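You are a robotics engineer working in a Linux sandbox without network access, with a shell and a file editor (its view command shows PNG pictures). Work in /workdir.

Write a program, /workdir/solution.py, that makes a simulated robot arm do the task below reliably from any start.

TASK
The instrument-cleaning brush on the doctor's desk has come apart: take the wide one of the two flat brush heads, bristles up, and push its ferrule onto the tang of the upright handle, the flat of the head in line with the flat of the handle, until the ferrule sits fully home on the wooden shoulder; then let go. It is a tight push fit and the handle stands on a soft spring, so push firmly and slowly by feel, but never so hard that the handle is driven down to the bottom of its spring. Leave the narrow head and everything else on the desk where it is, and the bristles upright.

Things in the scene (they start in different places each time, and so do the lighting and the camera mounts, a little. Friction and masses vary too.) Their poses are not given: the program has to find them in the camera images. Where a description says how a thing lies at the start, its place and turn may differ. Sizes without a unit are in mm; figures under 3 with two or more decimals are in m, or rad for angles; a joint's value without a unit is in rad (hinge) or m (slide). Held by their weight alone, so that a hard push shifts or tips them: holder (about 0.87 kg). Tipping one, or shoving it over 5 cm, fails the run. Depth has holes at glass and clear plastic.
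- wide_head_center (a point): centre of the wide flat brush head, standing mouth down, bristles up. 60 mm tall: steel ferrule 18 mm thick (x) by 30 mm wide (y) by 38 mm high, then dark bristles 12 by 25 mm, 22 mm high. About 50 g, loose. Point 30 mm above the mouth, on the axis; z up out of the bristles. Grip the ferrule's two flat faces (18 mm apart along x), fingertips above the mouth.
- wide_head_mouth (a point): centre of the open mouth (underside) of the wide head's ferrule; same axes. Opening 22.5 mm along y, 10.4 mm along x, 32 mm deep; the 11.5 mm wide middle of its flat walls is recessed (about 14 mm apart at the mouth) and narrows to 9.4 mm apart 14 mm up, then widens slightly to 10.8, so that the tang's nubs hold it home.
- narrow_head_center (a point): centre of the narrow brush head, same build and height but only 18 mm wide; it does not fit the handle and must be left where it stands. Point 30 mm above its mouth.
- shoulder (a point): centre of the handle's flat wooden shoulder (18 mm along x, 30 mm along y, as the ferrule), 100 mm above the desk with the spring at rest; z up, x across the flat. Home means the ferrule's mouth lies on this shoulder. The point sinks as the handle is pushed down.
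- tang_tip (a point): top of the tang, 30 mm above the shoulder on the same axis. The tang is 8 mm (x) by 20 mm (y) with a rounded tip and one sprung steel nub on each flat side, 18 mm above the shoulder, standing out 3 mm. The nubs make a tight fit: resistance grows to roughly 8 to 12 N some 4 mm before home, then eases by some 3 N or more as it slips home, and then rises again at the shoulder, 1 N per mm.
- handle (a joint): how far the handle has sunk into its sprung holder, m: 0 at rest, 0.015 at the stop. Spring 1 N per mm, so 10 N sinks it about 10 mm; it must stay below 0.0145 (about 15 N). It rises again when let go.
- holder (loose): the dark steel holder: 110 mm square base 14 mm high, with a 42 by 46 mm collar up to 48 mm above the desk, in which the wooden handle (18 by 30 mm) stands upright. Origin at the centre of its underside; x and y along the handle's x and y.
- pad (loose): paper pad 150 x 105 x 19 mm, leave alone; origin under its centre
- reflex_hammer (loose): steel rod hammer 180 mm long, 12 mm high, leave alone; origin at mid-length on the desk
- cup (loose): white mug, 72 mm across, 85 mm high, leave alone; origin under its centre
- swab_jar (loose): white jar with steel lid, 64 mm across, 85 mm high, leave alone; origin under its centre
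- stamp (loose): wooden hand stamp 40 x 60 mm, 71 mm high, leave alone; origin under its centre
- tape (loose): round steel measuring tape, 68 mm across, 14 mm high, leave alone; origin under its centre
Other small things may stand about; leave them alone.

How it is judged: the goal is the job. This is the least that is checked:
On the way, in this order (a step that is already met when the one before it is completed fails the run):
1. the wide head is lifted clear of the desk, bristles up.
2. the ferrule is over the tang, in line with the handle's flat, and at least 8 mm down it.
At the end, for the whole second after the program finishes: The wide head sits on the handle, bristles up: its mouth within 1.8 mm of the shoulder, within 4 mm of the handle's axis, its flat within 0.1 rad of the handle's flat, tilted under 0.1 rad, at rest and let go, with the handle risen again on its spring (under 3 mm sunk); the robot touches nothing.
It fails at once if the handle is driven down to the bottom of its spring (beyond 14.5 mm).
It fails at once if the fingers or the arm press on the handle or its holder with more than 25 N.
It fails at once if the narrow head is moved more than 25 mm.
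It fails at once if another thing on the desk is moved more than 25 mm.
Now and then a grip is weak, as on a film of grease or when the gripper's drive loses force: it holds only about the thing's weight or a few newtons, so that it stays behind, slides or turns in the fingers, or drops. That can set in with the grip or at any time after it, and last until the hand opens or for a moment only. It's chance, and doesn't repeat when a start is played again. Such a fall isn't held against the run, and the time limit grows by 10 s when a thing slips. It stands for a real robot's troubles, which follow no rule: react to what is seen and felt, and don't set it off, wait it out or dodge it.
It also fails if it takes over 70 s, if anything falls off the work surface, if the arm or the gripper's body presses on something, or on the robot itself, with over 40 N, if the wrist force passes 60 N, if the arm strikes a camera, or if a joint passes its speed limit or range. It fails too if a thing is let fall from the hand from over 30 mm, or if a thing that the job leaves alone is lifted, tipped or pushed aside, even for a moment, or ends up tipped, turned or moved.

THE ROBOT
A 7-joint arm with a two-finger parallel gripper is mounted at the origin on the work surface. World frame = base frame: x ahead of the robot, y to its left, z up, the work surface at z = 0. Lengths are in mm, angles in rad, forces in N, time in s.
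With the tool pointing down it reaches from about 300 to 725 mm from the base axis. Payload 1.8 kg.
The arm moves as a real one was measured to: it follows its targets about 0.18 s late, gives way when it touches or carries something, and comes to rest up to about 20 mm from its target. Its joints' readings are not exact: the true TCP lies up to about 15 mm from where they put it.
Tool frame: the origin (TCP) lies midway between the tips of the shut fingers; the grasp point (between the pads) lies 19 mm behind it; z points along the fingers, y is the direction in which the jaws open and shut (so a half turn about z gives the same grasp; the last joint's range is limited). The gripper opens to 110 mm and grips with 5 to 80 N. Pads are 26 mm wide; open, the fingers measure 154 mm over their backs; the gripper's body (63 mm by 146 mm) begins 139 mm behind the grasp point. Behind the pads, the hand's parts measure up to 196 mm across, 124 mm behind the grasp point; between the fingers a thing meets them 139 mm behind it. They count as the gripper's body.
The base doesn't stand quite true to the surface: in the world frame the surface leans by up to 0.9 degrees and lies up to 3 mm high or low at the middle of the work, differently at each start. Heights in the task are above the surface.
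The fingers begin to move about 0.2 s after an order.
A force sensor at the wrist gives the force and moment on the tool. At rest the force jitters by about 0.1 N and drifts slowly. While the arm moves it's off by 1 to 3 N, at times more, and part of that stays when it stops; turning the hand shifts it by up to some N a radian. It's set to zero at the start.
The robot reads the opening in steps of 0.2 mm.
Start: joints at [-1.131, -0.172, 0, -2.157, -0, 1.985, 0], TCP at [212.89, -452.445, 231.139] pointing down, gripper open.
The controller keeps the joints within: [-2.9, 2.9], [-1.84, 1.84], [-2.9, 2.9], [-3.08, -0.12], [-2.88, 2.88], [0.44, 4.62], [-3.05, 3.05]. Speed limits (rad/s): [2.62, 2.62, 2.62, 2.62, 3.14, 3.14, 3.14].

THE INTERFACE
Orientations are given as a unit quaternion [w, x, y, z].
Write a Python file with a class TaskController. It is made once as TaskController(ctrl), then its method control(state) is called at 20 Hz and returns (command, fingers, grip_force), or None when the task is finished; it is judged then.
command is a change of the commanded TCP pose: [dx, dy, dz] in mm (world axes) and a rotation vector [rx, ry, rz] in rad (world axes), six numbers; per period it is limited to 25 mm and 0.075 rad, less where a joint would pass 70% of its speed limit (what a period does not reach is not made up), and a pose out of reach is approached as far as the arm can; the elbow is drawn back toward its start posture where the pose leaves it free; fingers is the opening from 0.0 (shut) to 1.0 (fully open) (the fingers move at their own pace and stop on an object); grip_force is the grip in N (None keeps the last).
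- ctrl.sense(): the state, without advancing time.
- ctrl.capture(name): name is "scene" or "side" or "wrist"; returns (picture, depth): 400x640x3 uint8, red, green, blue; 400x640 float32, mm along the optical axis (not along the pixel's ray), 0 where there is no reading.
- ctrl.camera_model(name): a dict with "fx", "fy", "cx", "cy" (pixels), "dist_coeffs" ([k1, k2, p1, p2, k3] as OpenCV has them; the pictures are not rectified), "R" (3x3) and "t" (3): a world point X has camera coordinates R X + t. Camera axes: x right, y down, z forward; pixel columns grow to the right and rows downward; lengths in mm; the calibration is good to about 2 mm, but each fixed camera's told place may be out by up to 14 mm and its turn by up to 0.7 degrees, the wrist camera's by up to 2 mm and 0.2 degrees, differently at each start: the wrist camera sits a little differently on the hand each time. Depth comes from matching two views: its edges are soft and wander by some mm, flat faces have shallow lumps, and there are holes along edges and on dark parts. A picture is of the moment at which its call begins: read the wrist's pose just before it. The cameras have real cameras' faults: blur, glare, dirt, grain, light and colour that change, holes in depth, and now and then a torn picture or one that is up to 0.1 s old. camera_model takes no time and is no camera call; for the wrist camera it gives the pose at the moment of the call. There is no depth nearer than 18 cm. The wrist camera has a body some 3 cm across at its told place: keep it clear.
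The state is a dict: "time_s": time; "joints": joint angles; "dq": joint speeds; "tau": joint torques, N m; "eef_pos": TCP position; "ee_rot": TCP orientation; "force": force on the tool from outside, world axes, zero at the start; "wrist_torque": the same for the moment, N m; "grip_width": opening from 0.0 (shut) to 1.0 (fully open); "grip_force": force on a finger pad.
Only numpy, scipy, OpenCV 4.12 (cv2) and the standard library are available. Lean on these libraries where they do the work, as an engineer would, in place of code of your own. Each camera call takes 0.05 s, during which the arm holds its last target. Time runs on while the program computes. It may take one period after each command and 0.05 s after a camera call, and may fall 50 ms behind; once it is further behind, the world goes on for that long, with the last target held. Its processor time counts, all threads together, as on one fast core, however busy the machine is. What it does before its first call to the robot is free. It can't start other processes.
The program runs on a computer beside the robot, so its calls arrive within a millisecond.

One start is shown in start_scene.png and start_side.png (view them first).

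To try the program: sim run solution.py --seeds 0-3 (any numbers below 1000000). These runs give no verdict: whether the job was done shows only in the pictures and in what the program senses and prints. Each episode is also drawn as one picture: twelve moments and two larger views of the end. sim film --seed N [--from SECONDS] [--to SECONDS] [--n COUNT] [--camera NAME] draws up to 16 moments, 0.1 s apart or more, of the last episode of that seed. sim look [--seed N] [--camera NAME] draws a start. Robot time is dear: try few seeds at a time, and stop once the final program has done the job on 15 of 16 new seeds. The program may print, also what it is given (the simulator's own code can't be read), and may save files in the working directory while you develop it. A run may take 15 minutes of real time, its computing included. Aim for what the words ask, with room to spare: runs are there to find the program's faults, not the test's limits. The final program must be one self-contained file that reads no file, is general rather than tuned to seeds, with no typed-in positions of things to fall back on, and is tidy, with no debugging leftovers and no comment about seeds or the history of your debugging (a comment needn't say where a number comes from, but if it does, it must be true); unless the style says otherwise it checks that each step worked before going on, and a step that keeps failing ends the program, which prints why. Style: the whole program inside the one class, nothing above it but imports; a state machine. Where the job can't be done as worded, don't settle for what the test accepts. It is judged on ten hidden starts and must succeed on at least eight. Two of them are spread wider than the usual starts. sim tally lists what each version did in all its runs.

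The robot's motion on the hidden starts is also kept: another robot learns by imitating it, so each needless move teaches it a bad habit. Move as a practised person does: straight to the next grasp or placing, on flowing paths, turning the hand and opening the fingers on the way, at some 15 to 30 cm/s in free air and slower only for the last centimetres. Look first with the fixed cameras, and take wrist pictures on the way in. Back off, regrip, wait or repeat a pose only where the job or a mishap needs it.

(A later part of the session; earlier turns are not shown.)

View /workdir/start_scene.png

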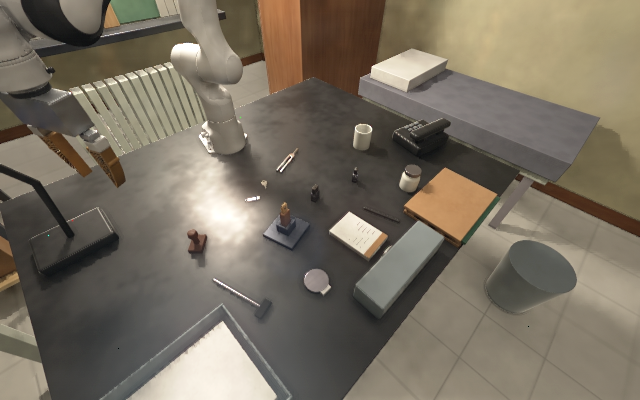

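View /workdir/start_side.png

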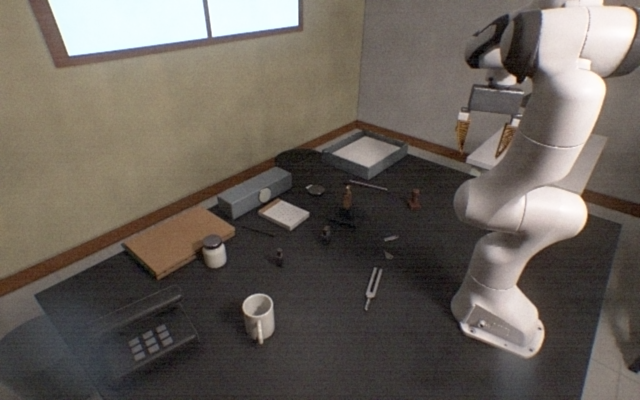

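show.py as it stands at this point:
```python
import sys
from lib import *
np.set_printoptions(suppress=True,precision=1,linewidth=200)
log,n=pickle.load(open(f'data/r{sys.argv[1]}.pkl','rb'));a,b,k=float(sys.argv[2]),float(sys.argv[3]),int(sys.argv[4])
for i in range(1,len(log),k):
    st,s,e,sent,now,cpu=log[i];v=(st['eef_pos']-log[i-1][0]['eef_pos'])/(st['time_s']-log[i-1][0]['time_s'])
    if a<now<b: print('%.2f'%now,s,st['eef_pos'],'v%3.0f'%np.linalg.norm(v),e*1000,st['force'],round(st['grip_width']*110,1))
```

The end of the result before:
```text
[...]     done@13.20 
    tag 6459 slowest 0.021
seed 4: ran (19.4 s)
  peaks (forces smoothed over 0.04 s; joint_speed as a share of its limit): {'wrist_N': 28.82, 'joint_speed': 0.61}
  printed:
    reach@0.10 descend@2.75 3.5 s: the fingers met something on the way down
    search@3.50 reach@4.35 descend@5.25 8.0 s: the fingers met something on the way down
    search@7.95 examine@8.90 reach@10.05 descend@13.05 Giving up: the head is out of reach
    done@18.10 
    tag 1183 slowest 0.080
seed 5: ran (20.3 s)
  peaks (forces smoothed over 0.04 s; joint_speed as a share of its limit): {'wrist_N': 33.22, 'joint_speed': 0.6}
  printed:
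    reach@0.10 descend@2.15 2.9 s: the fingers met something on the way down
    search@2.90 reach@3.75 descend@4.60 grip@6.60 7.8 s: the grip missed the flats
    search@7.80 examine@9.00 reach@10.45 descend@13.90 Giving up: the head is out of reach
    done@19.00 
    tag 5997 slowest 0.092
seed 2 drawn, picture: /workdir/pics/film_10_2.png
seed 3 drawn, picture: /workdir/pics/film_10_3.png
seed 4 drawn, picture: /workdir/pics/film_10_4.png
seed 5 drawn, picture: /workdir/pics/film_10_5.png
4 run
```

```bash
cd /workdir; awk '$1<4.5' data/r1183.txt; python3 show.py 1183 1.5 4 1;awk '$1<3.2' data/r5997.txt; python3 show.py 5997 1 3.2 2; python3 show.py 6459 2.5 9 1; grep "push push\|rel \|proud" data/r6459.txt
```

View /workdir/pics/film_10_4.png

```text
0.20 reach top [25.7 10.6] 60.689014
0.20 reach head 0 [ 409.4 -373.2    3.4] [0.022  0.0245 0.9995] 2.405
0.50 reach top [25.3  9.5] 61.24005
0.50 reach head 84 [ 409.2 -373.8    3.6] [0.0217 0.0246 0.9995] 2.403
0.80 reach top [24.5 10. ] 61.116673
0.80 reach head 88 [ 411.7 -373.7    4.3] [0.0209 0.025  0.9995] 2.469
1.10 reach top [25.3 10.6] 61.43649
1.10 reach head 76 [ 411.  -374.2    5. ] [0.0198 0.0255 0.9995] 2.369
1.40 reach top [24.5  9.6] 61.550655
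1.40 reach head 89 [ 413.  -375.7    5.6] [0.0188 0.0265 0.9995] 2.413
1.70 reach top [25.3  9. ] 61.05542
1.70 reach head 64 [ 415.6 -376.7    6. ] [0.0179 0.027  0.9995] 2.727
2.00 reach top [26.6 11.4] 62.156605
2.00 reach head 105 [ 415.1 -377.     6.5] [0.0168 0.0273 0.9995] 2.514
2.30 reach top [23.8  9.7] 61.293133
2.30 reach head 128 [ 418.6 -377.3    6.9] [0.0155 0.0275 0.9995] 2.738
2.60 reach top [25.5  8.6] 62.082508
2.60 reach head 126 [ 422.5 -377.9    7.3] [0.0141 0.0274 0.9995] 3.018
2.90 descend top [26.5 10.7] 61.600117
2.90 descend head 133 [ 426.3 -375.5    7.5] [0.013  0.0275 0.9995] 3.478
3.10 descend top [26.5  9.3] 61.624912
3.10 descend head 138 [ 430.2 -373.9    7.6] [0.0122 0.0273 0.9996] 3.738
3.30 descend top [27.6 10.8] 61.471905
3.30 descend head 115 [ 433.  -371.1    7.7] [0.0111 0.0272 0.9996] 4.089
3.50 descend top [25.2  9.1] 61.189354
3.50 descend head 35 [ 433.3 -371.2    7.5] [0.0107 0.0267 0.9996] 3.926
4.35 search top [25.3  9.9] 61.71594
4.35 search head 123 [ 435.7 -369.3    7.5] [0.0121 0.0277 0.9995] 1.434
4.45 reach top [24.2  8.5] 61.38614
4.45 reach head 67 [ 437.  -368.5    7.8] [0.0111 0.028  0.9995] 1.637
1.55 reach [ 294.9 -411.1  231.8] v 80 [-1.8 -0.5 -0.8  1.2  2.3 -1.5] [ 0.1 -0.2 -0.4] 44.0
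1.60 reach [ 298.7 -410.4  231.9] v 76 [-1.8 -0.4 -0.9  1.3  3.  -0.9] [-0.  -0.1  0.2] 44.0
1.70 reach [ 302.1 -409.7  231.9] v 69 [-1.1 -0.2 -0.8  1.4  1.9  1.9] [-0.3 -0.6  0.5] 44.0
1.75 reach [ 308.2 -408.   230.8] v 65 [-0.5 -0.3 -0.7  1.2  0.5  3.2] [ 0.7 -0.6  0. ] 44.0
1.80 reach [ 311.4 -407.1  229.6] v 70 [-0.  -0.4 -0.6  1.  -0.2  4.9] [ 0.4 -0.2  0.2] 44.0
1.85 reach [ 314.9 -406.2  228. ] v 80 [ 0.  -0.4 -0.6  1.   0.6  5.7] [0.4 0.5 0.3] 44.0
1.90 reach [ 318.8 -405.5  225.8] v 90 [-0.2 -0.3 -0.7  1.4  2.   5.6] [0.3 0.4 0.7] 44.0
2.00 reach [ 322.6 -404.8  223.1] v 94 [-0.2 -0.3 -0.8  2.2  1.   3.4] [-0.2 -0.   1.2] 44.0
2.05 reach [ 330.  -403.5  215.6] v106 [-0.2 -0.3 -0.6  2.4 -0.7  1.2] [0.3 0.5 0.8] 44.0
2.10 reach [ 333.6 -402.7  211.1] v118 [-0.1 -0.6 -0.4  1.5 -2.   0.1] [-0.  -0.2  0.7] 44.0
2.15 reach [ 337.6 -402.   206.2] v126 [-0.3 -0.6 -0.1  0.4 -1.1  1.4] [-0.3  1.   0.4] 44.0
2.20 reach [ 341.5 -401.5  201. ] v132 [-0.6 -0.3  0.2 -0.1  0.5  2.6] [0.3 0.2 0.5] 44.0
2.30 reach [ 345.1 -401.2  195.5] v131 [ 0.2  0.4  1.3  0.3  0.  -2.3] [-0.2 -0.6  0.1] 44.0
2.35 reach [ 351.7 -400.1  184.6] v128 [ 0.7  0.5  1.8  0.3 -1.6 -5.6] [ 1.  -0.2 -0.7] 44.0
2.40 reach [ 355.2 -399.1  179.5] v125 [ 1.1  0.2  1.9 -0.8 -2.9 -2.1] [ 0.3 -0.3 -1.3] 44.0
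2.45 reach [ 359.2 -398.1  174.9] v124 [ 0.9 -0.   1.6 -1.  -2.7  2.3] [ 0.1 -0.3  0.5] 44.0
2.50 reach [ 363.6 -397.3  170.4] v127 [ 0.2 -0.1  1.2 -0.3 -1.7  4. ] [ 0.4 -0.8 -0.2] 44.0
2.60 reach [ 368.  -396.5  165.9] v128 [-1.  -0.1  0.6  1.3 -0.4 -1.4] [ 0.  -0.3 -0.1] 44.0
2.65 reach [ 375.7 -394.6  156. ] v126 [-1.  -0.2  0.7  0.8 -0.3 -6.2] [ 0.5 -0.1  0.9] 44.0
2.70 reach [ 378.7 -393.5  151. ] v120 [-0.5 -0.4  0.8 -0.9 -0.5 -0.8] [ 0.6 -0.3 -0.5] 44.0
2.75 descend [ 381.5 -393.   146.1] v113 [ 0.3 -0.1  0.8 -1.3 -0.9  1.1] [-0.3 -0.   0.5] 44.0
2.80 descend [ 384.6 -392.6  141.2] v115 [ 1.   0.4  0.8 -0.5 -1.   0.2] [-1.  -0.6 -0. ] 44.0
2.90 descend [ 388.2 -392.2  136.4] v121 [ 1.2  0.8  0.6  1.6 -0.9 -0.1] [-0.1  0.1 -0.3] 44.0
2.95 descend [ 397.1 -389.8  126.8] v133 [ 0.7  0.6  0.5  1.8 -1.1  3.2] [0.1 1.2 0.1] 44.0
3.00 descend [ 401.7 -387.9  122. ] v139 [ 0.1  0.1  0.4  1.1 -1.6  6.8] [ 0.4  0.7 -0.4] 44.0
3.10 descend [ 406.1 -385.9  117. ] v138 [-1.  -0.4  0.3  1.2 -0.8  5. ] [ 0.6 -0.3 -0.8] 44.0
3.15 descend [ 413.4 -382.2  106.1] v137 [-1.6 -0.5  0.6  1.2  0.2 -0. ] [0.9 0.4 0.6] 44.0
3.20 descend [ 415.9 -380.5  100.4] v128 [-1.6 -0.5  0.8  0.2  1.   1.2] [ 1.7  0.2 -0.1] 44.0
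3.30 descend [ 417.6 -379.2   94.9] v118 [-0.3  0.2  0.7 -1.3  0.1 -3.6] [ 1.   0.8 -0.5] 44.0
3.35 descend [ 419.7 -377.7   83.7] v115 [ 0.1  0.7  0.6 -1.3  0.1 -9.9] [1.5 0.8 0.3] 44.0
3.40 descend [ 420.6 -376.8   78.2] v112 [ 0.4  0.7  0.3 -2.1  0.5 -2. ] [1.  0.3 0.7] 44.0
3.50 search [ 422.  -377.5   75.2] v 67 [-0.3  2.2 -9.6  2.5  3.7 -3.5] [-2.7  2.2 25.3] 44.0
3.55 search [ 424.3 -377.8   76.5] v 27 [ -1.1   2.3 -15.7   4.6   6.5   6.9] [-1.   1.5 12.6] 44.0
3.60 search [ 425.4 -377.8   76.1] v 23 [ -1.4   2.4 -21.    6.4   8.7  30.5] [-1.   3.3 17.1] 44.0
3.65 search [ 426.5 -377.9   75.5] v 26 [ -1.9   2.5 -25.7   8.7  10.3  47.2] [-2.5  4.3 22.6] 44.0
3.70 search [ 427.9 -377.7   75. ] v 29 [ -2.7   2.4 -28.9  11.3  10.9  48.8] [-2.3  4.4 28.8] 44.0
3.75 search [ 429.4 -377.2   74.9] v 31 [ -3.6   1.9 -30.1  13.9  10.8  35.2] [-1.3  3.7 29.5] 44.0
3.80 search [ 430.7 -376.4   74.9] v 32 [ -4.6   1.1 -28.5  15.   10.9  14.6] [-0.7  2.2 26.6] 44.0
3.85 search [ 430.4 -374.7   72.6] v 57 [ -4.   -0.5 -21.9  10.7   8.3   5.7] [0.2 1.4 2.3] 44.0
3.90 search [ 428.1 -373.6   67.3] v117 [ -1.6  -1.6 -10.    2.6   2.5  10.2] [ 0.1  0.3 -1.7] 44.0
3.95 search [ 425.  -373.1   63.4] v101 [ 1.5 -2.1  1.8 -5.9 -4.5 16.6] [-0.7  0.2 -3.8] 44.0
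0.20 reach top [25.7  8.4] 61.12207
0.20 reach head 0 [ 353.4 -400.7   -4.4] [0.014  0.01   0.9999] 2.531
0.50 reach top [24.2  8. ] 61.33657
0.50 reach head 79 [ 352.6 -400.2   -4.3] [0.0134 0.0105 0.9999] 2.406
0.80 reach top [23.3  7.5] 61.4574
0.80 reach head 92 [ 354.3 -402.6   -3.5] [0.0124 0.011  0.9999] 2.677
1.10 reach top [24.9 11.2] 61.38289
1.10 reach head 65 [ 353.  -399.5   -3.1] [0.0117 0.0116 0.9999] 2.32
1.40 reach top [25.2  9.9] 61.677837
1.40 reach head 87 [ 358.  -401.8   -2.6] [0.0107 0.0122 0.9999] 2.698
1.70 reach top [20.7  5.7] 61.522865
1.70 reach head 116 [ 362.  -404.8   -2.4] [0.0101 0.0122 0.9999] 3.118
2.00 reach top [22.7  7.9] 61.978424
2.00 reach head 185 [ 363.7 -404.2   -2. ] [0.0084 0.0124 0.9999] 3.018
2.30 descend top [28.1 10.6] 61.63157
2.30 descend head 166 [ 370.1 -399.4   -1.9] [0.0066 0.0122 0.9999] 3.591
2.50 descend top [27.3  9.9] 61.757103
2.50 descend head 143 [ 372.5 -399.2   -1.8] [0.0056 0.0119 0.9999] 3.711
2.70 descend top [25.9  9.5] 61.699093
2.70 descend head 119 [ 376.9 -395.3   -1.8] [0.0047 0.0116 0.9999] 4.202
2.90 descend top [25.6  9.6] 61.365486
2.90 descend head 34 [ 378.5 -392.8   -1.9] [0.0036 0.0111 0.9999] 4.25
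1.15 reach [ 255.1 -423.1  231.5] v 66 [  2.7   1.1  -1.3   2.2   0.6 -13. ] [-0.5 -0.2  1.5] 44.0
1.25 reach [ 263.3 -422.4  231.1] v 87 [ 1.3  1.  -0.8  1.4  1.1 -2.2] [-1.3 -0.3  0.6] 44.0
1.40 reach [ 272.9 -420.1  230.5] v100 [-2.8 -1.4 -0.1  0.8  0.6  3.7] [-0.1 -0.1 -0.7] 44.0
1.50 reach [ 284.1 -417.3  229.2] v 61 [-3.  -2.1 -0.5  0.3  0.3  0.5] [ 0.1 -0.1  0.4] 44.0
1.60 reach [ 288.6 -417.6  226. ] v 58 [-1.  -0.9 -1.6  1.3  2.  -3.3] [-0.   0.6  0.3] 44.0
1.75 reach [ 297.1 -418.3  213.3] v116 [  0.4   0.7  -1.9   2.6   3.9 -11.5] [-0.5 -0.8  1.9] 44.0
1.85 reach [ 303.9 -417.   199.8] v156 [ 0.6 -0.2 -0.9  1.1  1.6 -3.2] [ 0.5 -0.4 -0.5] 44.0
2.00 reach [ 312.1 -416.2  184.5] v179 [-0.5 -0.7  0.6  1.4  0.5 -6. ] [-0.3 -0.1  0.6] 44.0
2.10 reach [ 325.  -415.1  160.6] v175 [-0.7 -0.9  1.7  0.  -1.   1.5] [ 1.1 -0.5  0.4] 44.0
2.20 descend [ 332.5 -414.7  146.1] v162 [-0.6 -0.8  1.3  0.2 -2.9  5.2] [-0.3  0.4 -0.1] 44.0
2.35 descend [ 343.5 -413.8  124. ] v166 [-1.1  0.1  1.4  0.4  0.5 -4.7] [-0.7 -0.1 -0.1] 44.0
2.50 descend [ 348.6 -411.7  109.8] v146 [ 0.9  0.6  1.8 -1.9 -2.  -3.4] [-0.6 -1.4  0.4] 44.0
2.60 descend [ 357.5 -407.6   91.6] v130 [ 0.2  0.3  1.1 -2.4 -0.8  5.3] [ 0.7 -0.   0.2] 44.0
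2.75 descend [ 364.1 -404.1   75.5] v120 [-1.2 -0.1 -0.4  1.2 -0.9 -5. ] [ 0.3 -0.2 -0.1] 44.0
2.90 search [ 366.6 -402.4   64.1] v109 [-2.3  0.2 -6.8  3.6  1.9 -4.9] [-3.5  2.3 25.8] 44.0
3.00 search [ 368.6 -402.8   64.9] v 17 [ -2.4   0.4 -19.1   5.4   3.6  15.8] [-0.2  3.2 18.1] 44.0
3.10 search [ 371.  -402.5   63.5] v 27 [ -3.5   0.5 -26.7   7.6   6.6  11.1] [-3.1  6.4 34.9] 44.0
2.60 reach [426.1  52.6 172.8] v280 [ 1.4  4.8 -2.3 12.3  3.5 -2.7] [-1.2 -0.5  0.4] 110.0
2.65 reach [436.6  74.8 163.4] v263 [ 1.2  5.9 -2.2 21.1  2.1 -5.3] [ 1.5  1.2 -1.7] 110.0
2.70 reach [441.4  87.  158.8] v279 [ 1.7  6.1 -2.2 23.8  0.4 -5.4] [ 0.7  0.9 -1.7] 110.0
2.75 reach [446.5 100.3 154.5] v297 [ 1.8  5.3 -2.4 19.1  0.7 -4.1] [ 0.4  0.  -0. ] 110.0
2.80 reach [452.3 113.6 150.2] v302 [ 1.3  4.4 -2.7 13.3  2.7 -3.5] [-0.  -0.4 -0.7] 110.0
2.90 reach [458.3 125.5 145.9] v280 [ 0.2  6.1 -3.1 18.4  5.3 -3.7] [ 0.8 -0.4  0. ] 101.0
2.95 reach [469.6 147.9 136.7] v268 [-0.1  6.8 -2.9 23.7  4.9 -2.1] [-0.2 -0.2 -0.6] 64.7
3.00 descend [474.2 160.5 131.8] v285 [ 0.6  6.4 -2.6 22.7  2.1 -2.9] [-0.6  0.4 -0.8] 51.3
3.05 descend [479.1 173.5 127. ] v295 [ 0.9  5.4 -2.3 16.8  0.9 -2.9] [-0.8 -0.8 -0.5] 46.5
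3.10 descend [484.8 186.3 122.4] v294 [ 0.4  4.2 -2.1 11.1  2.  -3.2] [-2.1 -0.1 -0.8] 44.8
3.20 descend [490.5 198.  117.9] v275 [-0.9  2.2 -1.5  9.6  3.8 -4.9] [-0.5  0.8 -0.3] 44.3
3.25 descend [499.1 219.2 109. ] v245 [-0.8  0.6 -1.   7.7  1.9 -5.1] [ 0.8  0.9 -0.8] 44.0
3.30 descend [501.6 228.1 104.5] v206 [-0.  -1.  -0.5  3.4 -2.1 -6.8] [ 0.4  1.4 -0.4] 44.0
3.40 descend [504.2 235.  100. ] v171 [-0.5 -1.6  0.1 -4.2 -3.7 -7.8] [-0.1  1.  -0.5] 44.0
3.45 descend [509.7 241.7  90.7] v127 [-1.6 -0.6  0.5 -3.7 -0.9 -6.9] [-0.3  0.9 -0.3] 44.0
3.50 descend [511.1 242.9  85.9] v104 [-1.9  0.2  0.7 -2.9  0.1 -5.7] [0.3 0.3 0.2] 44.0
3.60 descend [511.2 243.7  80.9] v100 [-0.2  0.4  0.7 -1.2 -3.  -5.3] [-0.4  0.9  0.3] 44.0
3.65 descend [510.7 245.1  70.4] v106 [ 0.3  0.2  0.7 -0.6 -2.9 -4.6] [ 0.3 -0.2  0.1] 44.0
3.70 descend [510.7 245.5  65.2] v105 [ 1.   0.3  0.4 -0.3 -3.2  0.2] [-0.2  0.4 -0.2] 44.0
3.80 descend [511.8 245.5  60. ] v106 [ 0.2  1.5 -0.2  1.8  0.6  1.9] [-0.7  0.3  0.2] 44.0
3.85 descend [515.1 246.   48.9] v116 [-0.6  1.9 -0.   1.9  2.2  0.1] [-0.3 -0.6 -0.2] 44.0
3.90 descend [516.  246.7  43.2] v118 [-0.8  1.8  0.4  0.8  1.6  1.2] [0.4 0.  0.1] 44.0
4.00 descend [516.3 247.5  37.5] v114 [ 0.2  1.2  1.8 -1.1 -2.4  5.8] [ 0.3 -0.1  0. ] 44.0
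4.05 descend [516.1 248.9  27.2] v104 [ 0.5  0.7  2.6 -1.3 -3.5  3.2] [-0.2 -0.3 -0.3] 44.0
4.10 descend [515.8 249.6  23.1] v 83 [ 0.9  0.3  3.2 -1.9 -4.7  4.2] [-0.2  0.1 -0.6] 44.0
4.20 grip [515.9 250.   19.9] v 63 [ 0.8 -0.1  3.4 -2.8 -4.6  6.1] [ 0.2  0.  -1.2] 44.0
4.25 grip [516.6 250.   16.7] v 33 [ 0.3  0.2  2.9 -2.7 -3.8  8. ] [-0.2  0.2 -0.8] 44.0
4.30 grip [517.2 249.6  16.6] v 16 [-0.3  0.7  2.1 -2.3 -2.7  8.3] [ 0.2 -0.   0.2] 44.0
4.35 grip [517.8 249.3  16.6] v 12 [-0.8  1.   1.6 -2.7 -1.8  8.2] [-0.3 -0.4 -0.4] 44.0
4.40 grip [517.9 249.3  16.6] v  3 [-1.   1.1  1.3 -2.9 -1.9  7. ] [ 0.1 -0.3  0.1] 44.0
4.45 grip [517.6 249.6  16.6] v  9 [-0.9  0.9  1.3 -2.9 -2.7  5. ] [-0.2 -0.5  0.1] 34.8
4.50 grip [517.1 250.4  16.7] v 17 [-0.6  0.4  1.2 -2.3 -2.9  2. ] [-0.3 -0.1 -0.3] 18.2
4.55 grip [516.7 251.4  17. ] v 22 [-0.4 -0.4  1.  -1.7 -2.6 -0.5] [-0.2  0.3 -0.7] 15.7
4.60 carry [516.4 252.4  17.2] v 22 [-0.2 -1.4  0.8 -1.6 -2.1 -3.3] [-0.3  0.2 -0.5] 15.7
4.65 carry [516.3 253.1  17.4] v 15 [-0.1 -2.   0.5 -1.9 -1.7 -3.5] [-0.3  0.6 -0.6] 15.7
4.70 carry [516.4 253.1  17.6] v  4 [-0.2 -2.   0.4 -1.8 -1.4 -1.8] [-0.4  0.7 -0.3] 15.7
4.75 carry [516.7 252.4  17.8] v 16 [-0.5 -1.3  0.3 -1.3 -1.1  0.3] [-0.2  0.1 -0.9] 15.7
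4.85 carry [517.3 251.6  18.2] v 22 [-1.7 -0.1  1.3 -1.7  0.4  1.5] [-0.3 -0.1 -1.7] 15.7
4.90 carry [518. 251.  21.] v 29 [-1.8  0.1  2.5 -2.7  0.2  1.4] [-0.4  0.1 -1.5] 15.7
4.95 carry [518.  251.1  23.6] v 52 [-1.8  0.   4.2 -3.3  0.2  1.2] [-0.6  0.2 -2. ] 15.7
5.00 carry [517.2 251.   27.7] v 83 [-1.  -0.   5.9 -3.3 -2.   1.8] [-0.4 -0.4 -3.1] 15.7
5.10 carry [516.3 251.1  34.2] v133 [ 0.  -0.8  6.  -3.1 -8.1  2.1] [-0.5 -0.5 -3.3] 15.7
5.15 carry [517.  250.9  55.7] v215 [-0.8 -1.2  4.  -3.9 -8.7  2. ] [ 0.   0.3 -1.3] 15.7
5.20 carry [518.9 250.2  69.1] v270 [-2.7 -1.2  1.8 -4.  -4.4  1.9] [-0.1 -0.1 -1.1] 15.7
5.25 carry [520.4 248.8  82.7] v275 [-4.1 -0.6  0.3 -3.6 -0.2  3.1] [ 1.1 -1.4 -0.2] 15.7
5.35 carry [520.7 246.7  96.2] v274 [-4.   0.8 -1.3 -1.1  1.4  6.6] [ 1.2  0.  -1.3] 15.7
5.40 carry [517.7 241.4 122.2] v267 [-2.6  0.7 -1.9 -0.3  0.9  7.5] [-0.   0.1  0.2] 15.7
5.45 carry [515.7 238.4 134.3] v252 [-1.4 -0.3 -2.5  0.9  1.9  4.2] [0.2 0.3 0.5] 15.7
5.50 carry [514.2 235.  145.5] v237 [-1.1 -2.5 -3.4  0.2  3.7  0.8] [-0.7  1.3 -0.5] 15.7
5.60 carry [513.  229.7 155.8] v232 [-2.  -4.9 -6.  -3.7  6.8 -3.1] [ 0.8  1.5 -0.6] 15.7
5.65 carry [509.8 210.7 171.5] v249 [-2.3 -3.8 -7.  -3.6  7.3 -0.4] [0.4 0.8 1.8] 15.7
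5.70 carry [507.9 198.3 176.4] v269 [-2.8 -2.6 -7.5 -1.6  8.2 -4.2] [-0.6  1.6  1.9] 15.7
5.75 carry [505.5 185.7 179.2] v262 [-3.1 -2.2 -7.3 -1.2  9.1 -4.6] [1.7 1.4 1.6] 15.7
5.85 carry [501.8 172.6 179.9] v273 [-0.7 -1.3 -4.5 -2.4  4.7 -0.2] [-0.2  0.4 -0.2] 15.7
5.90 carry [492.9 144.1 177.3] v300 [ 1.   0.2 -2.7 -1.8  1.5  2.1] [-2.2  0.1 -0.7] 15.7
5.95 carry [489.  129.9 175.7] v296 [ 1.9  1.2 -1.  -0.5 -0.8 -2.7] [-0.3 -0.4 -0.9] 15.7
6.00 carry [486.2 116.7 174.7] v271 [ 1.9  1.3 -0.   0.  -1.3 -4.6] [-1.9 -0.4 -2. ] 15.7
6.10 carry [484.2 104.  174.5] v258 [ 0.6  0.5 -0.2 -1.1  0.4  0.7] [-0.9 -0.9 -0.3] 15.7
6.15 carry [480.2  77.7 175.3] v266 [ 0.3  1.  -0.8 -1.3  0.7  3.7] [-0.6 -1.4 -1.4] 15.7
6.20 carry [478.   64.6 175.8] v266 [ 0.3  1.  -1.4 -0.8  0.6 -1. ] [-0.6 -1.4 -0.3] 15.7
6.25 carry [475.6  52.  176. ] v258 [ 0.4  0.6 -1.7 -0.7  0.7 -4. ] [-0.8  1.  -0.2] 15.7
6.35 carry [473.   39.2 175.9] v260 [ 0.6 -0.3 -1.2 -1.9  1.8  0.1] [-0.8  0.4 -0.4] 15.7
6.40 carry [467.1  12.8 175. ] v271 [ 0.9 -0.  -0.8 -1.   1.6  2.7] [ 0.8  0.5 -2.3] 15.7
6.45 carry [464.   -0.1 174.6] v265 [ 1.  -0.6 -0.4  0.1  1.4 -2.3] [ 0.  -0.9 -1.3] 15.7
6.50 carry [461.4 -12.6 174.7] v255 [ 0.6 -1.5 -0.5  1.   1.9 -6. ] [-0.7  0.1 -0.6] 15.7
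6.60 carry [459.2 -25.4 175.2] v261 [-0.8 -1.7 -1.7  0.9  4.8 -2.5] [-0.6  0.8 -1.3] 15.7
6.65 carry [454.4 -53.6 176.2] v286 [-1.2 -0.2 -2.1  1.3  5.9  1. ] [ 0.4  0.7 -1.5] 15.7
6.70 align [451.7 -67.3 176.4] v279 [-1.2  0.9 -2.3  1.3  6.4 -1.9] [-0.4  0.2 -0.9] 15.7
6.75 align [448.8 -79.7 176.3] v253 [-0.9  1.5 -3.3  1.   6.3 -4.3] [0.9 0.  0. ] 15.7
6.85 align [445.9 -90.7 175.8] v229 [ 0.6  2.1 -4.7  0.1  3.6 -1.2] [ 0.4 -1.3 -0.5] 15.7
6.90 align [ 439.7 -108.3  171.5] v191 [ 1.6  2.4 -4.   0.2  2.8  0.8] [-0.1 -1.6 -1. ] 15.7
6.95 align [ 437.1 -114.3  168. ] v148 [ 2.5  2.1 -2.8  0.1  1.8 -0.1] [-0.7 -0.9 -1.1] 15.7
7.05 align [ 435.3 -118.5  164.4] v117 [ 2.9  0.7 -0.3 -0.2  0.2 -4.4] [ 0.1 -1.2 -1. ] 15.7
7.10 align [ 433.2 -123.3  158.1] v 82 [ 2.6  0.2  0.7  0.5 -0.8 -4.8] [ 0.2 -0.4 -1.3] 15.7
7.15 align [ 432.8 -124.1  155.7] v 51 [ 2.3 -0.4  1.2  0.9 -2.  -4.6] [ 0.3 -0.6 -2. ] 15.7
7.25 align [ 432.7 -124.1  154. ] v 35 [ 2.  -0.9  0.8  0.5 -2.8 -4.1] [-0.1  0.  -1.3] 15.7
7.30 align [ 432.6 -125.1  151.8] v 24 [ 1.7 -0.4  0.1  0.6 -2.1 -2.4] [ 0.1  0.1 -1.1] 15.7
7.35 align [ 432.5 -126.   151.1] v 24 [ 1.5  0.4 -0.6  0.4 -1.4 -0. ] [-0.3 -0.3 -0.7] 15.7
7.45 align [ 432.4 -126.7  150.1] v 23 [ 1.2  1.  -1.1  0.7 -0.1  3. ] [-0.2 -0.5 -0.8] 15.7
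7.50 align [ 432.  -126.7  147.2] v 29 [ 1.2  0.8 -0.7  1.2  0.2  3.3] [ 0.5 -0.3 -0.7] 15.7
7.55 align [ 431.5 -126.5  145.5] v 36 [ 1.4  0.5  0.3  1.5 -0.2  3.4] [ 0.2  0.1 -1.3] 15.7
7.65 align [ 431.  -126.3  144.1] v 30 [ 2.   0.3  1.8  0.9 -2.4  4.3] [-0.6 -0.1 -1.1] 15.7
7.70 align [ 431.1 -126.4  143.6] v  5 [ 1.7  0.5  1.6  0.7 -2.   4.3] [-0.3 -0.2 -1.3] 15.7
7.75 align [ 432.1 -126.7  144.5] v 27 [ 0.8  0.8  0.8  0.9 -0.1  4.3] [-0.4  0.1 -1. ] 15.7
7.85 align [ 433.4 -127.1  145.7] v 37 [-1.5  1.6 -1.3  2.1  4.4  3.7] [-0.4 -1.  -0.6] 15.7
7.90 align [ 435.  -127.5  147.7] v 25 [-1.8  1.7 -2.   2.1  4.6  3.6] [-0.2 -0.3 -0.1] 15.7
7.95 align [ 434.9 -127.5  147.9] v  4 [-1.7  1.6 -2.3  1.9  4.1  3.5] [-0.3 -0.1 -0.2] 15.7
8.05 align [ 434.7 -127.3  147.6] v  8 [-0.8  1.2 -1.6  1.5  2.1  3. ] [-0.4 -0.  -0.3] 15.7
8.10 align [ 433.  -126.6  146.1] v 24 [ 0.1  0.8 -0.8  1.1  0.2  2.6] [-0.  -0.1 -0.7] 15.7
8.15 align [ 432.2 -126.3  145.3] v 23 [ 0.9  0.5 -0.5  0.8 -1.4  2.3] [-0.4 -0.1 -1.1] 15.7
8.25 align [ 431.9 -126.2  145. ] v  9 [ 1.   0.2 -0.6  0.4 -1.6  0.9] [-0.3 -0.2 -1. ] 15.7
8.30 push [ 432.3 -125.5  144.8] v  8 [ 0.8 -0.2 -0.5 -0.6 -0.8  0. ] [-0.3 -0.  -0.4] 15.7
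8.35 push [ 432.4 -125.2  144.7] v  7 [ 0.7 -0.4 -1.  -1.2 -0.5 -0.4] [ 0.2 -0.2 -0.8] 15.7
8.45 push [ 432.4 -125.2  144.6] v  2 [ 0.5 -0.8 -1.8 -0.8 -0.6 -1.1] [-0.1 -0.7 -0.4] 15.7
8.50 push [ 432.9 -124.5  143.3] v 15 [ 0.2 -1.2 -1.6 -0.4  0.1 -2.3] [-0.  -0.2 -0.4] 15.7
8.55 push [ 433.1 -124.   142.1] v 28 [ 0.  -1.7 -1.  -0.   0.3 -3.3] [ 0.3 -0.  -0.8] 15.7
8.60 push [ 433.  -123.9  140.6] v 29 [ 0.1 -1.8 -0.2 -0.  -0.3 -3.7] [ 0.1  0.2 -0.5] 15.7
8.65 push [ 432.9 -124.   139.3] v 26 [ 0.3 -1.7  0.4 -0.1 -1.  -3.2] [-0.   0.3 -0.1] 15.7
8.70 push [ 432.8 -124.5  138.4] v 20 [ 0.3 -1.2  0.6 -0.2 -1.6 -2.4] [-0.2 -0.1 -1. ] 15.7
8.80 push [ 432.9 -124.9  137.7] v 16 [ 0.1 -0.5  0.4 -0.1 -1.8 -1. ] [-0.1 -0.1 -1. ] 15.7
8.85 push [ 433.2 -125.3  136.6] v 12 [-0.1 -0.4  0.3  0.1 -1.1 -0.9] [-0.1 -0.3 -0.7] 15.7
8.90 push [ 433.2 -125.3  136.1] v 11 [ 0.   0.   0.1  0.3 -0.6 -0.9] [ 0.1 -0.2 -0.9] 15.7
8.95 push [ 433.  -125.2  135.5] v 13 [ 0.   0.  -0.1  0.3 -0.5 -0.9] [-0.1 -0.1 -0.6] 15.7
8.30 push push [ -0.3  -0.8 131.8] [-0.1  0.1 -0. ] 31.8 15.678733031674208
8.35 push push [ -0.6  -0.7 131.7] [ 0.4 -0.1 -0.4] 31.4 15.678733031674208
8.45 push push [ -0.8  -0.6 131.2] [ 0.1 -0.3  0.1] 31.0 15.678733031674208
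8.50 push push [ -1.2  -0.2 130.3] [ 0.2 -0.1  0. ] 30.3 15.678733031674208
8.55 push push [ -1.7   0.  129. ] [ 0.5  0.1 -0.4] 28.8 15.678733031674208
8.60 push push [ -1.9  -0.1 127.6] [ 0.3  0.3 -0.1] 27.3 15.678733031674208
8.65 push push [ -1.7  -0.3 126.3] [0.2 0.4 0.3] 26.4 15.678733031674208
8.70 push push [ -1.3  -0.4 125.4] [-0.   0.  -0.6] 25.3 15.678733031674208
8.80 push push [ -0.4  -0.3 124.1] [ 0.   0.  -0.3] 23.6 15.678733031674208
8.85 push push [ -0.3  -0.2 123.5] [ 0.1 -0.2 -0.3] 23.2 15.678733031674208
8.90 push push [ -0.3  -0.2 123. ] [ 0.3 -0.1 -0.5] 22.6 15.678733031674208
8.95 push push [ -0.4  -0.4 122.4] [ 0.1  0.  -0.2] 22.1 15.678733031674208
9.00 push push [ -0.5  -0.6 121.7] [ 0.5 -0.2 -0.4] 21.4 15.678733031674208
9.05 push push [ -0.5  -0.8 120.9] [ 0.1  0.5 -0.6] 20.4 15.678733031674208
9.15 push push [ -0.2  -0.8 118.9] [ 0.4 -0.2 -0.2] 18.5 15.678733031674208
9.20 push push [ -0.2  -0.8 117.7] [ 0.3 -0.  -0.4] 17.4 15.678733031674208
9.25 push push [ -0.1  -0.7 116.7] [-0.2  0.1  0.5] 16.7 15.678733031674208
9.30 push push [ -0.1  -0.7 115.9] [-0.1  0.   0.9] 16.6 15.678733031674208
9.35 push push [ -0.1  -0.7 115.4] [-0.3  0.2  0.9] 16.3 15.678733031674208
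9.40 push push [ -0.1  -0.7 115. ] [-0.3  0.1  1.2] 16.1 15.678733031674208
9.50 push push [  0.   -0.8 113.8] [ 0.1 -0.2  2.2] 15.5 15.678733031674208
9.55 push push [  0.1  -0.7 112.9] [-0.3 -0.1  2.5] 15.3 15.678733031674208
9.60 push push [  0.1  -0.7 112. ] [-0.4  0.   2.8] 14.6 15.678733031674208
9.65 push push [  0.   -0.7 111.1] [-0.3 -0.   3. ] 14.0 15.678733031674208
9.70 push push [  0.   -0.7 110.2] [-0.5 -0.   3.6] 13.5 15.678733031674208
9.75 push push [  0.   -0.8 109.3] [-0.   0.2  4.3] 13.3 15.678733031674208
9.85 push push [  0.5  -0.7 107.3] [-0.4 -0.2  5.2] 12.1 15.678733031674208
9.90 push push [  0.5  -0.7 106.3] [-0.6 -0.3  5.8] 11.8 15.678733031674208
9.95 push push [  0.5  -0.7 105.3] [-0.6 -0.1  6.2] 11.3 15.678733031674208
10.00 push push [  0.4  -0.7 104.5] [-0.7  0.1  6.4] 10.7 15.678733031674208
10.05 push push [  0.4  -0.8 103.6] [-0.4  0.4  6.5] 10.0 15.678733031674208
10.10 push push [  0.4  -0.8 102.6] [-0.3  0.5  7.2] 9.5 15.678733031674208
10.20 push push [  0.5  -0.7 100.6] [-1.  -0.3  8.3] 8.3 15.678733031674208
10.25 push push [ 0.5 -0.7 99.6] [-0.9 -0.5  8.8] 8.1 15.678733031674208
10.30 push push [ 0.4 -0.7 98.8] [-1.  -0.5  9.2] 7.8 15.678733031674208
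10.35 push push [ 0.4 -0.8 98.1] [-1.   0.2  9.6] 7.5 15.678733031674208
10.40 push push [ 0.4 -0.8 97.5] [-0.7  0.3  9.1] 6.9 15.678733031674208
10.45 push push [ 0.4 -0.8 96.8] [-0.9  0.2  9.6] 6.1 15.678733031674208
10.55 push push [ 0.6 -0.9 94.6] [0.2 0.  7.3] 3.0 15.678733031674208
10.60 push push [ 0.5 -1.  92.9] [0.2 0.6 8.5] 0.8 15.678733031674208
10.65 push push [ 0.4 -0.9 91.6] [-0.8 -0.6  8.3] -0.0 15.678733031674208
10.70 push push [ 0.5 -1.  91.1] [0.9 0.4 8.2] -0.6 15.678733031674208
10.75 push push [ 0.5 -0.8 91.4] [-1.   0.9  8.3] -0.4 15.678733031674208
10.80 push push [ 0.5 -0.8 91.6] [-1.5  0.7  8.7] 0.2 15.678733031674208
10.85 push push [ 0.5 -0.8 91.7] [-1.2  0.6  8.3] 0.2 15.678733031674208
10.90 push push [ 0.5 -0.8 91.7] [-1.5  0.5  8.5] 0.1 15.678733031674208
10.95 push push [ 0.5 -0.8 91.7] [-1.6  0.8  8.6] 0.3 15.678733031674208
11.00 push push [ 0.5 -0.8 91.7] [-1.3  0.7  8.6] 0.3 15.678733031674208
11.05 push push [ 0.5 -0.8 91.7] [-1.4  0.9  8.7] 0.4 15.678733031674208
11.15 push push [ 0.7 -0.8 91.6] [-0.8 -0.   8.7] 0.3 15.678733031674208
11.20 push push [ 0.7 -0.9 91.6] [-0.7  0.4  8.7] 0.3 15.678733031674208
11.25 push push [ 0.7 -0.9 91.6] [-0.7  0.3  8.8] 0.3 15.678733031674208
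11.30 push push [ 0.7 -0.9 91.5] [-0.1  0.2  8.6] 0.2 15.678733031674208
11.35 push push [ 0.7 -0.9 91.4] [-0.1  0.4  8.9] 0.2 15.678733031674208
11.40 push push [ 0.7 -0.9 91.2] [-0.   0.5  9. ] 0.2 15.678733031674208
11.45 push push [ 0.7 -0.9 91. ] [-0.3  0.6  9.2] 0.1 15.678733031674208
11.45 release rel [ 433.3 -125.7  103.9] [-0.3  0.6  9.2] 15.678733031674208
11.50 release rel [ 433.3 -125.7  103.8] [-0.4  0.2  9.3] 15.678733031674208
11.55 release rel [ 433.3 -125.7  103.7] [0.1 0.1 9.2] 15.678733031674208
11.60 release rel [ 433.3 -125.7  103.7] [-0.1  0.1  9.3] 15.678733031674208
11.65 release rel [ 433.3 -125.7  103.7] [-0.2  0.3  9.4] 15.678733031674208
11.70 release rel [ 433.4 -125.7  103.7] [-0.4  0.3  9.3] 15.678733031674208
11.75 release rel [ 433.4 -125.7  103.8] [-0.7  0.5  8.7] 15.678733031674208
11.80 release rel [ 433.4 -125.8  104.1] [-0.8  0.6  8.3] 15.678733031674208
11.85 release rel [ 433.4 -125.8  104.5] [-0.4  0.6  7.7] 15.678733031674208
11.90 release rel [ 433.4 -125.8  105.1] [-0.2  0.5  7.3] 15.678733031674208
11.95 release rel [ 433.2 -125.7  105.4] [1.3 0.2 0.5] 24.8868778280543
13.00 withdraw proud -0.098968506
13.10 withdraw proud -0.10069275
13.20 withdraw proud -0.1053772
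```

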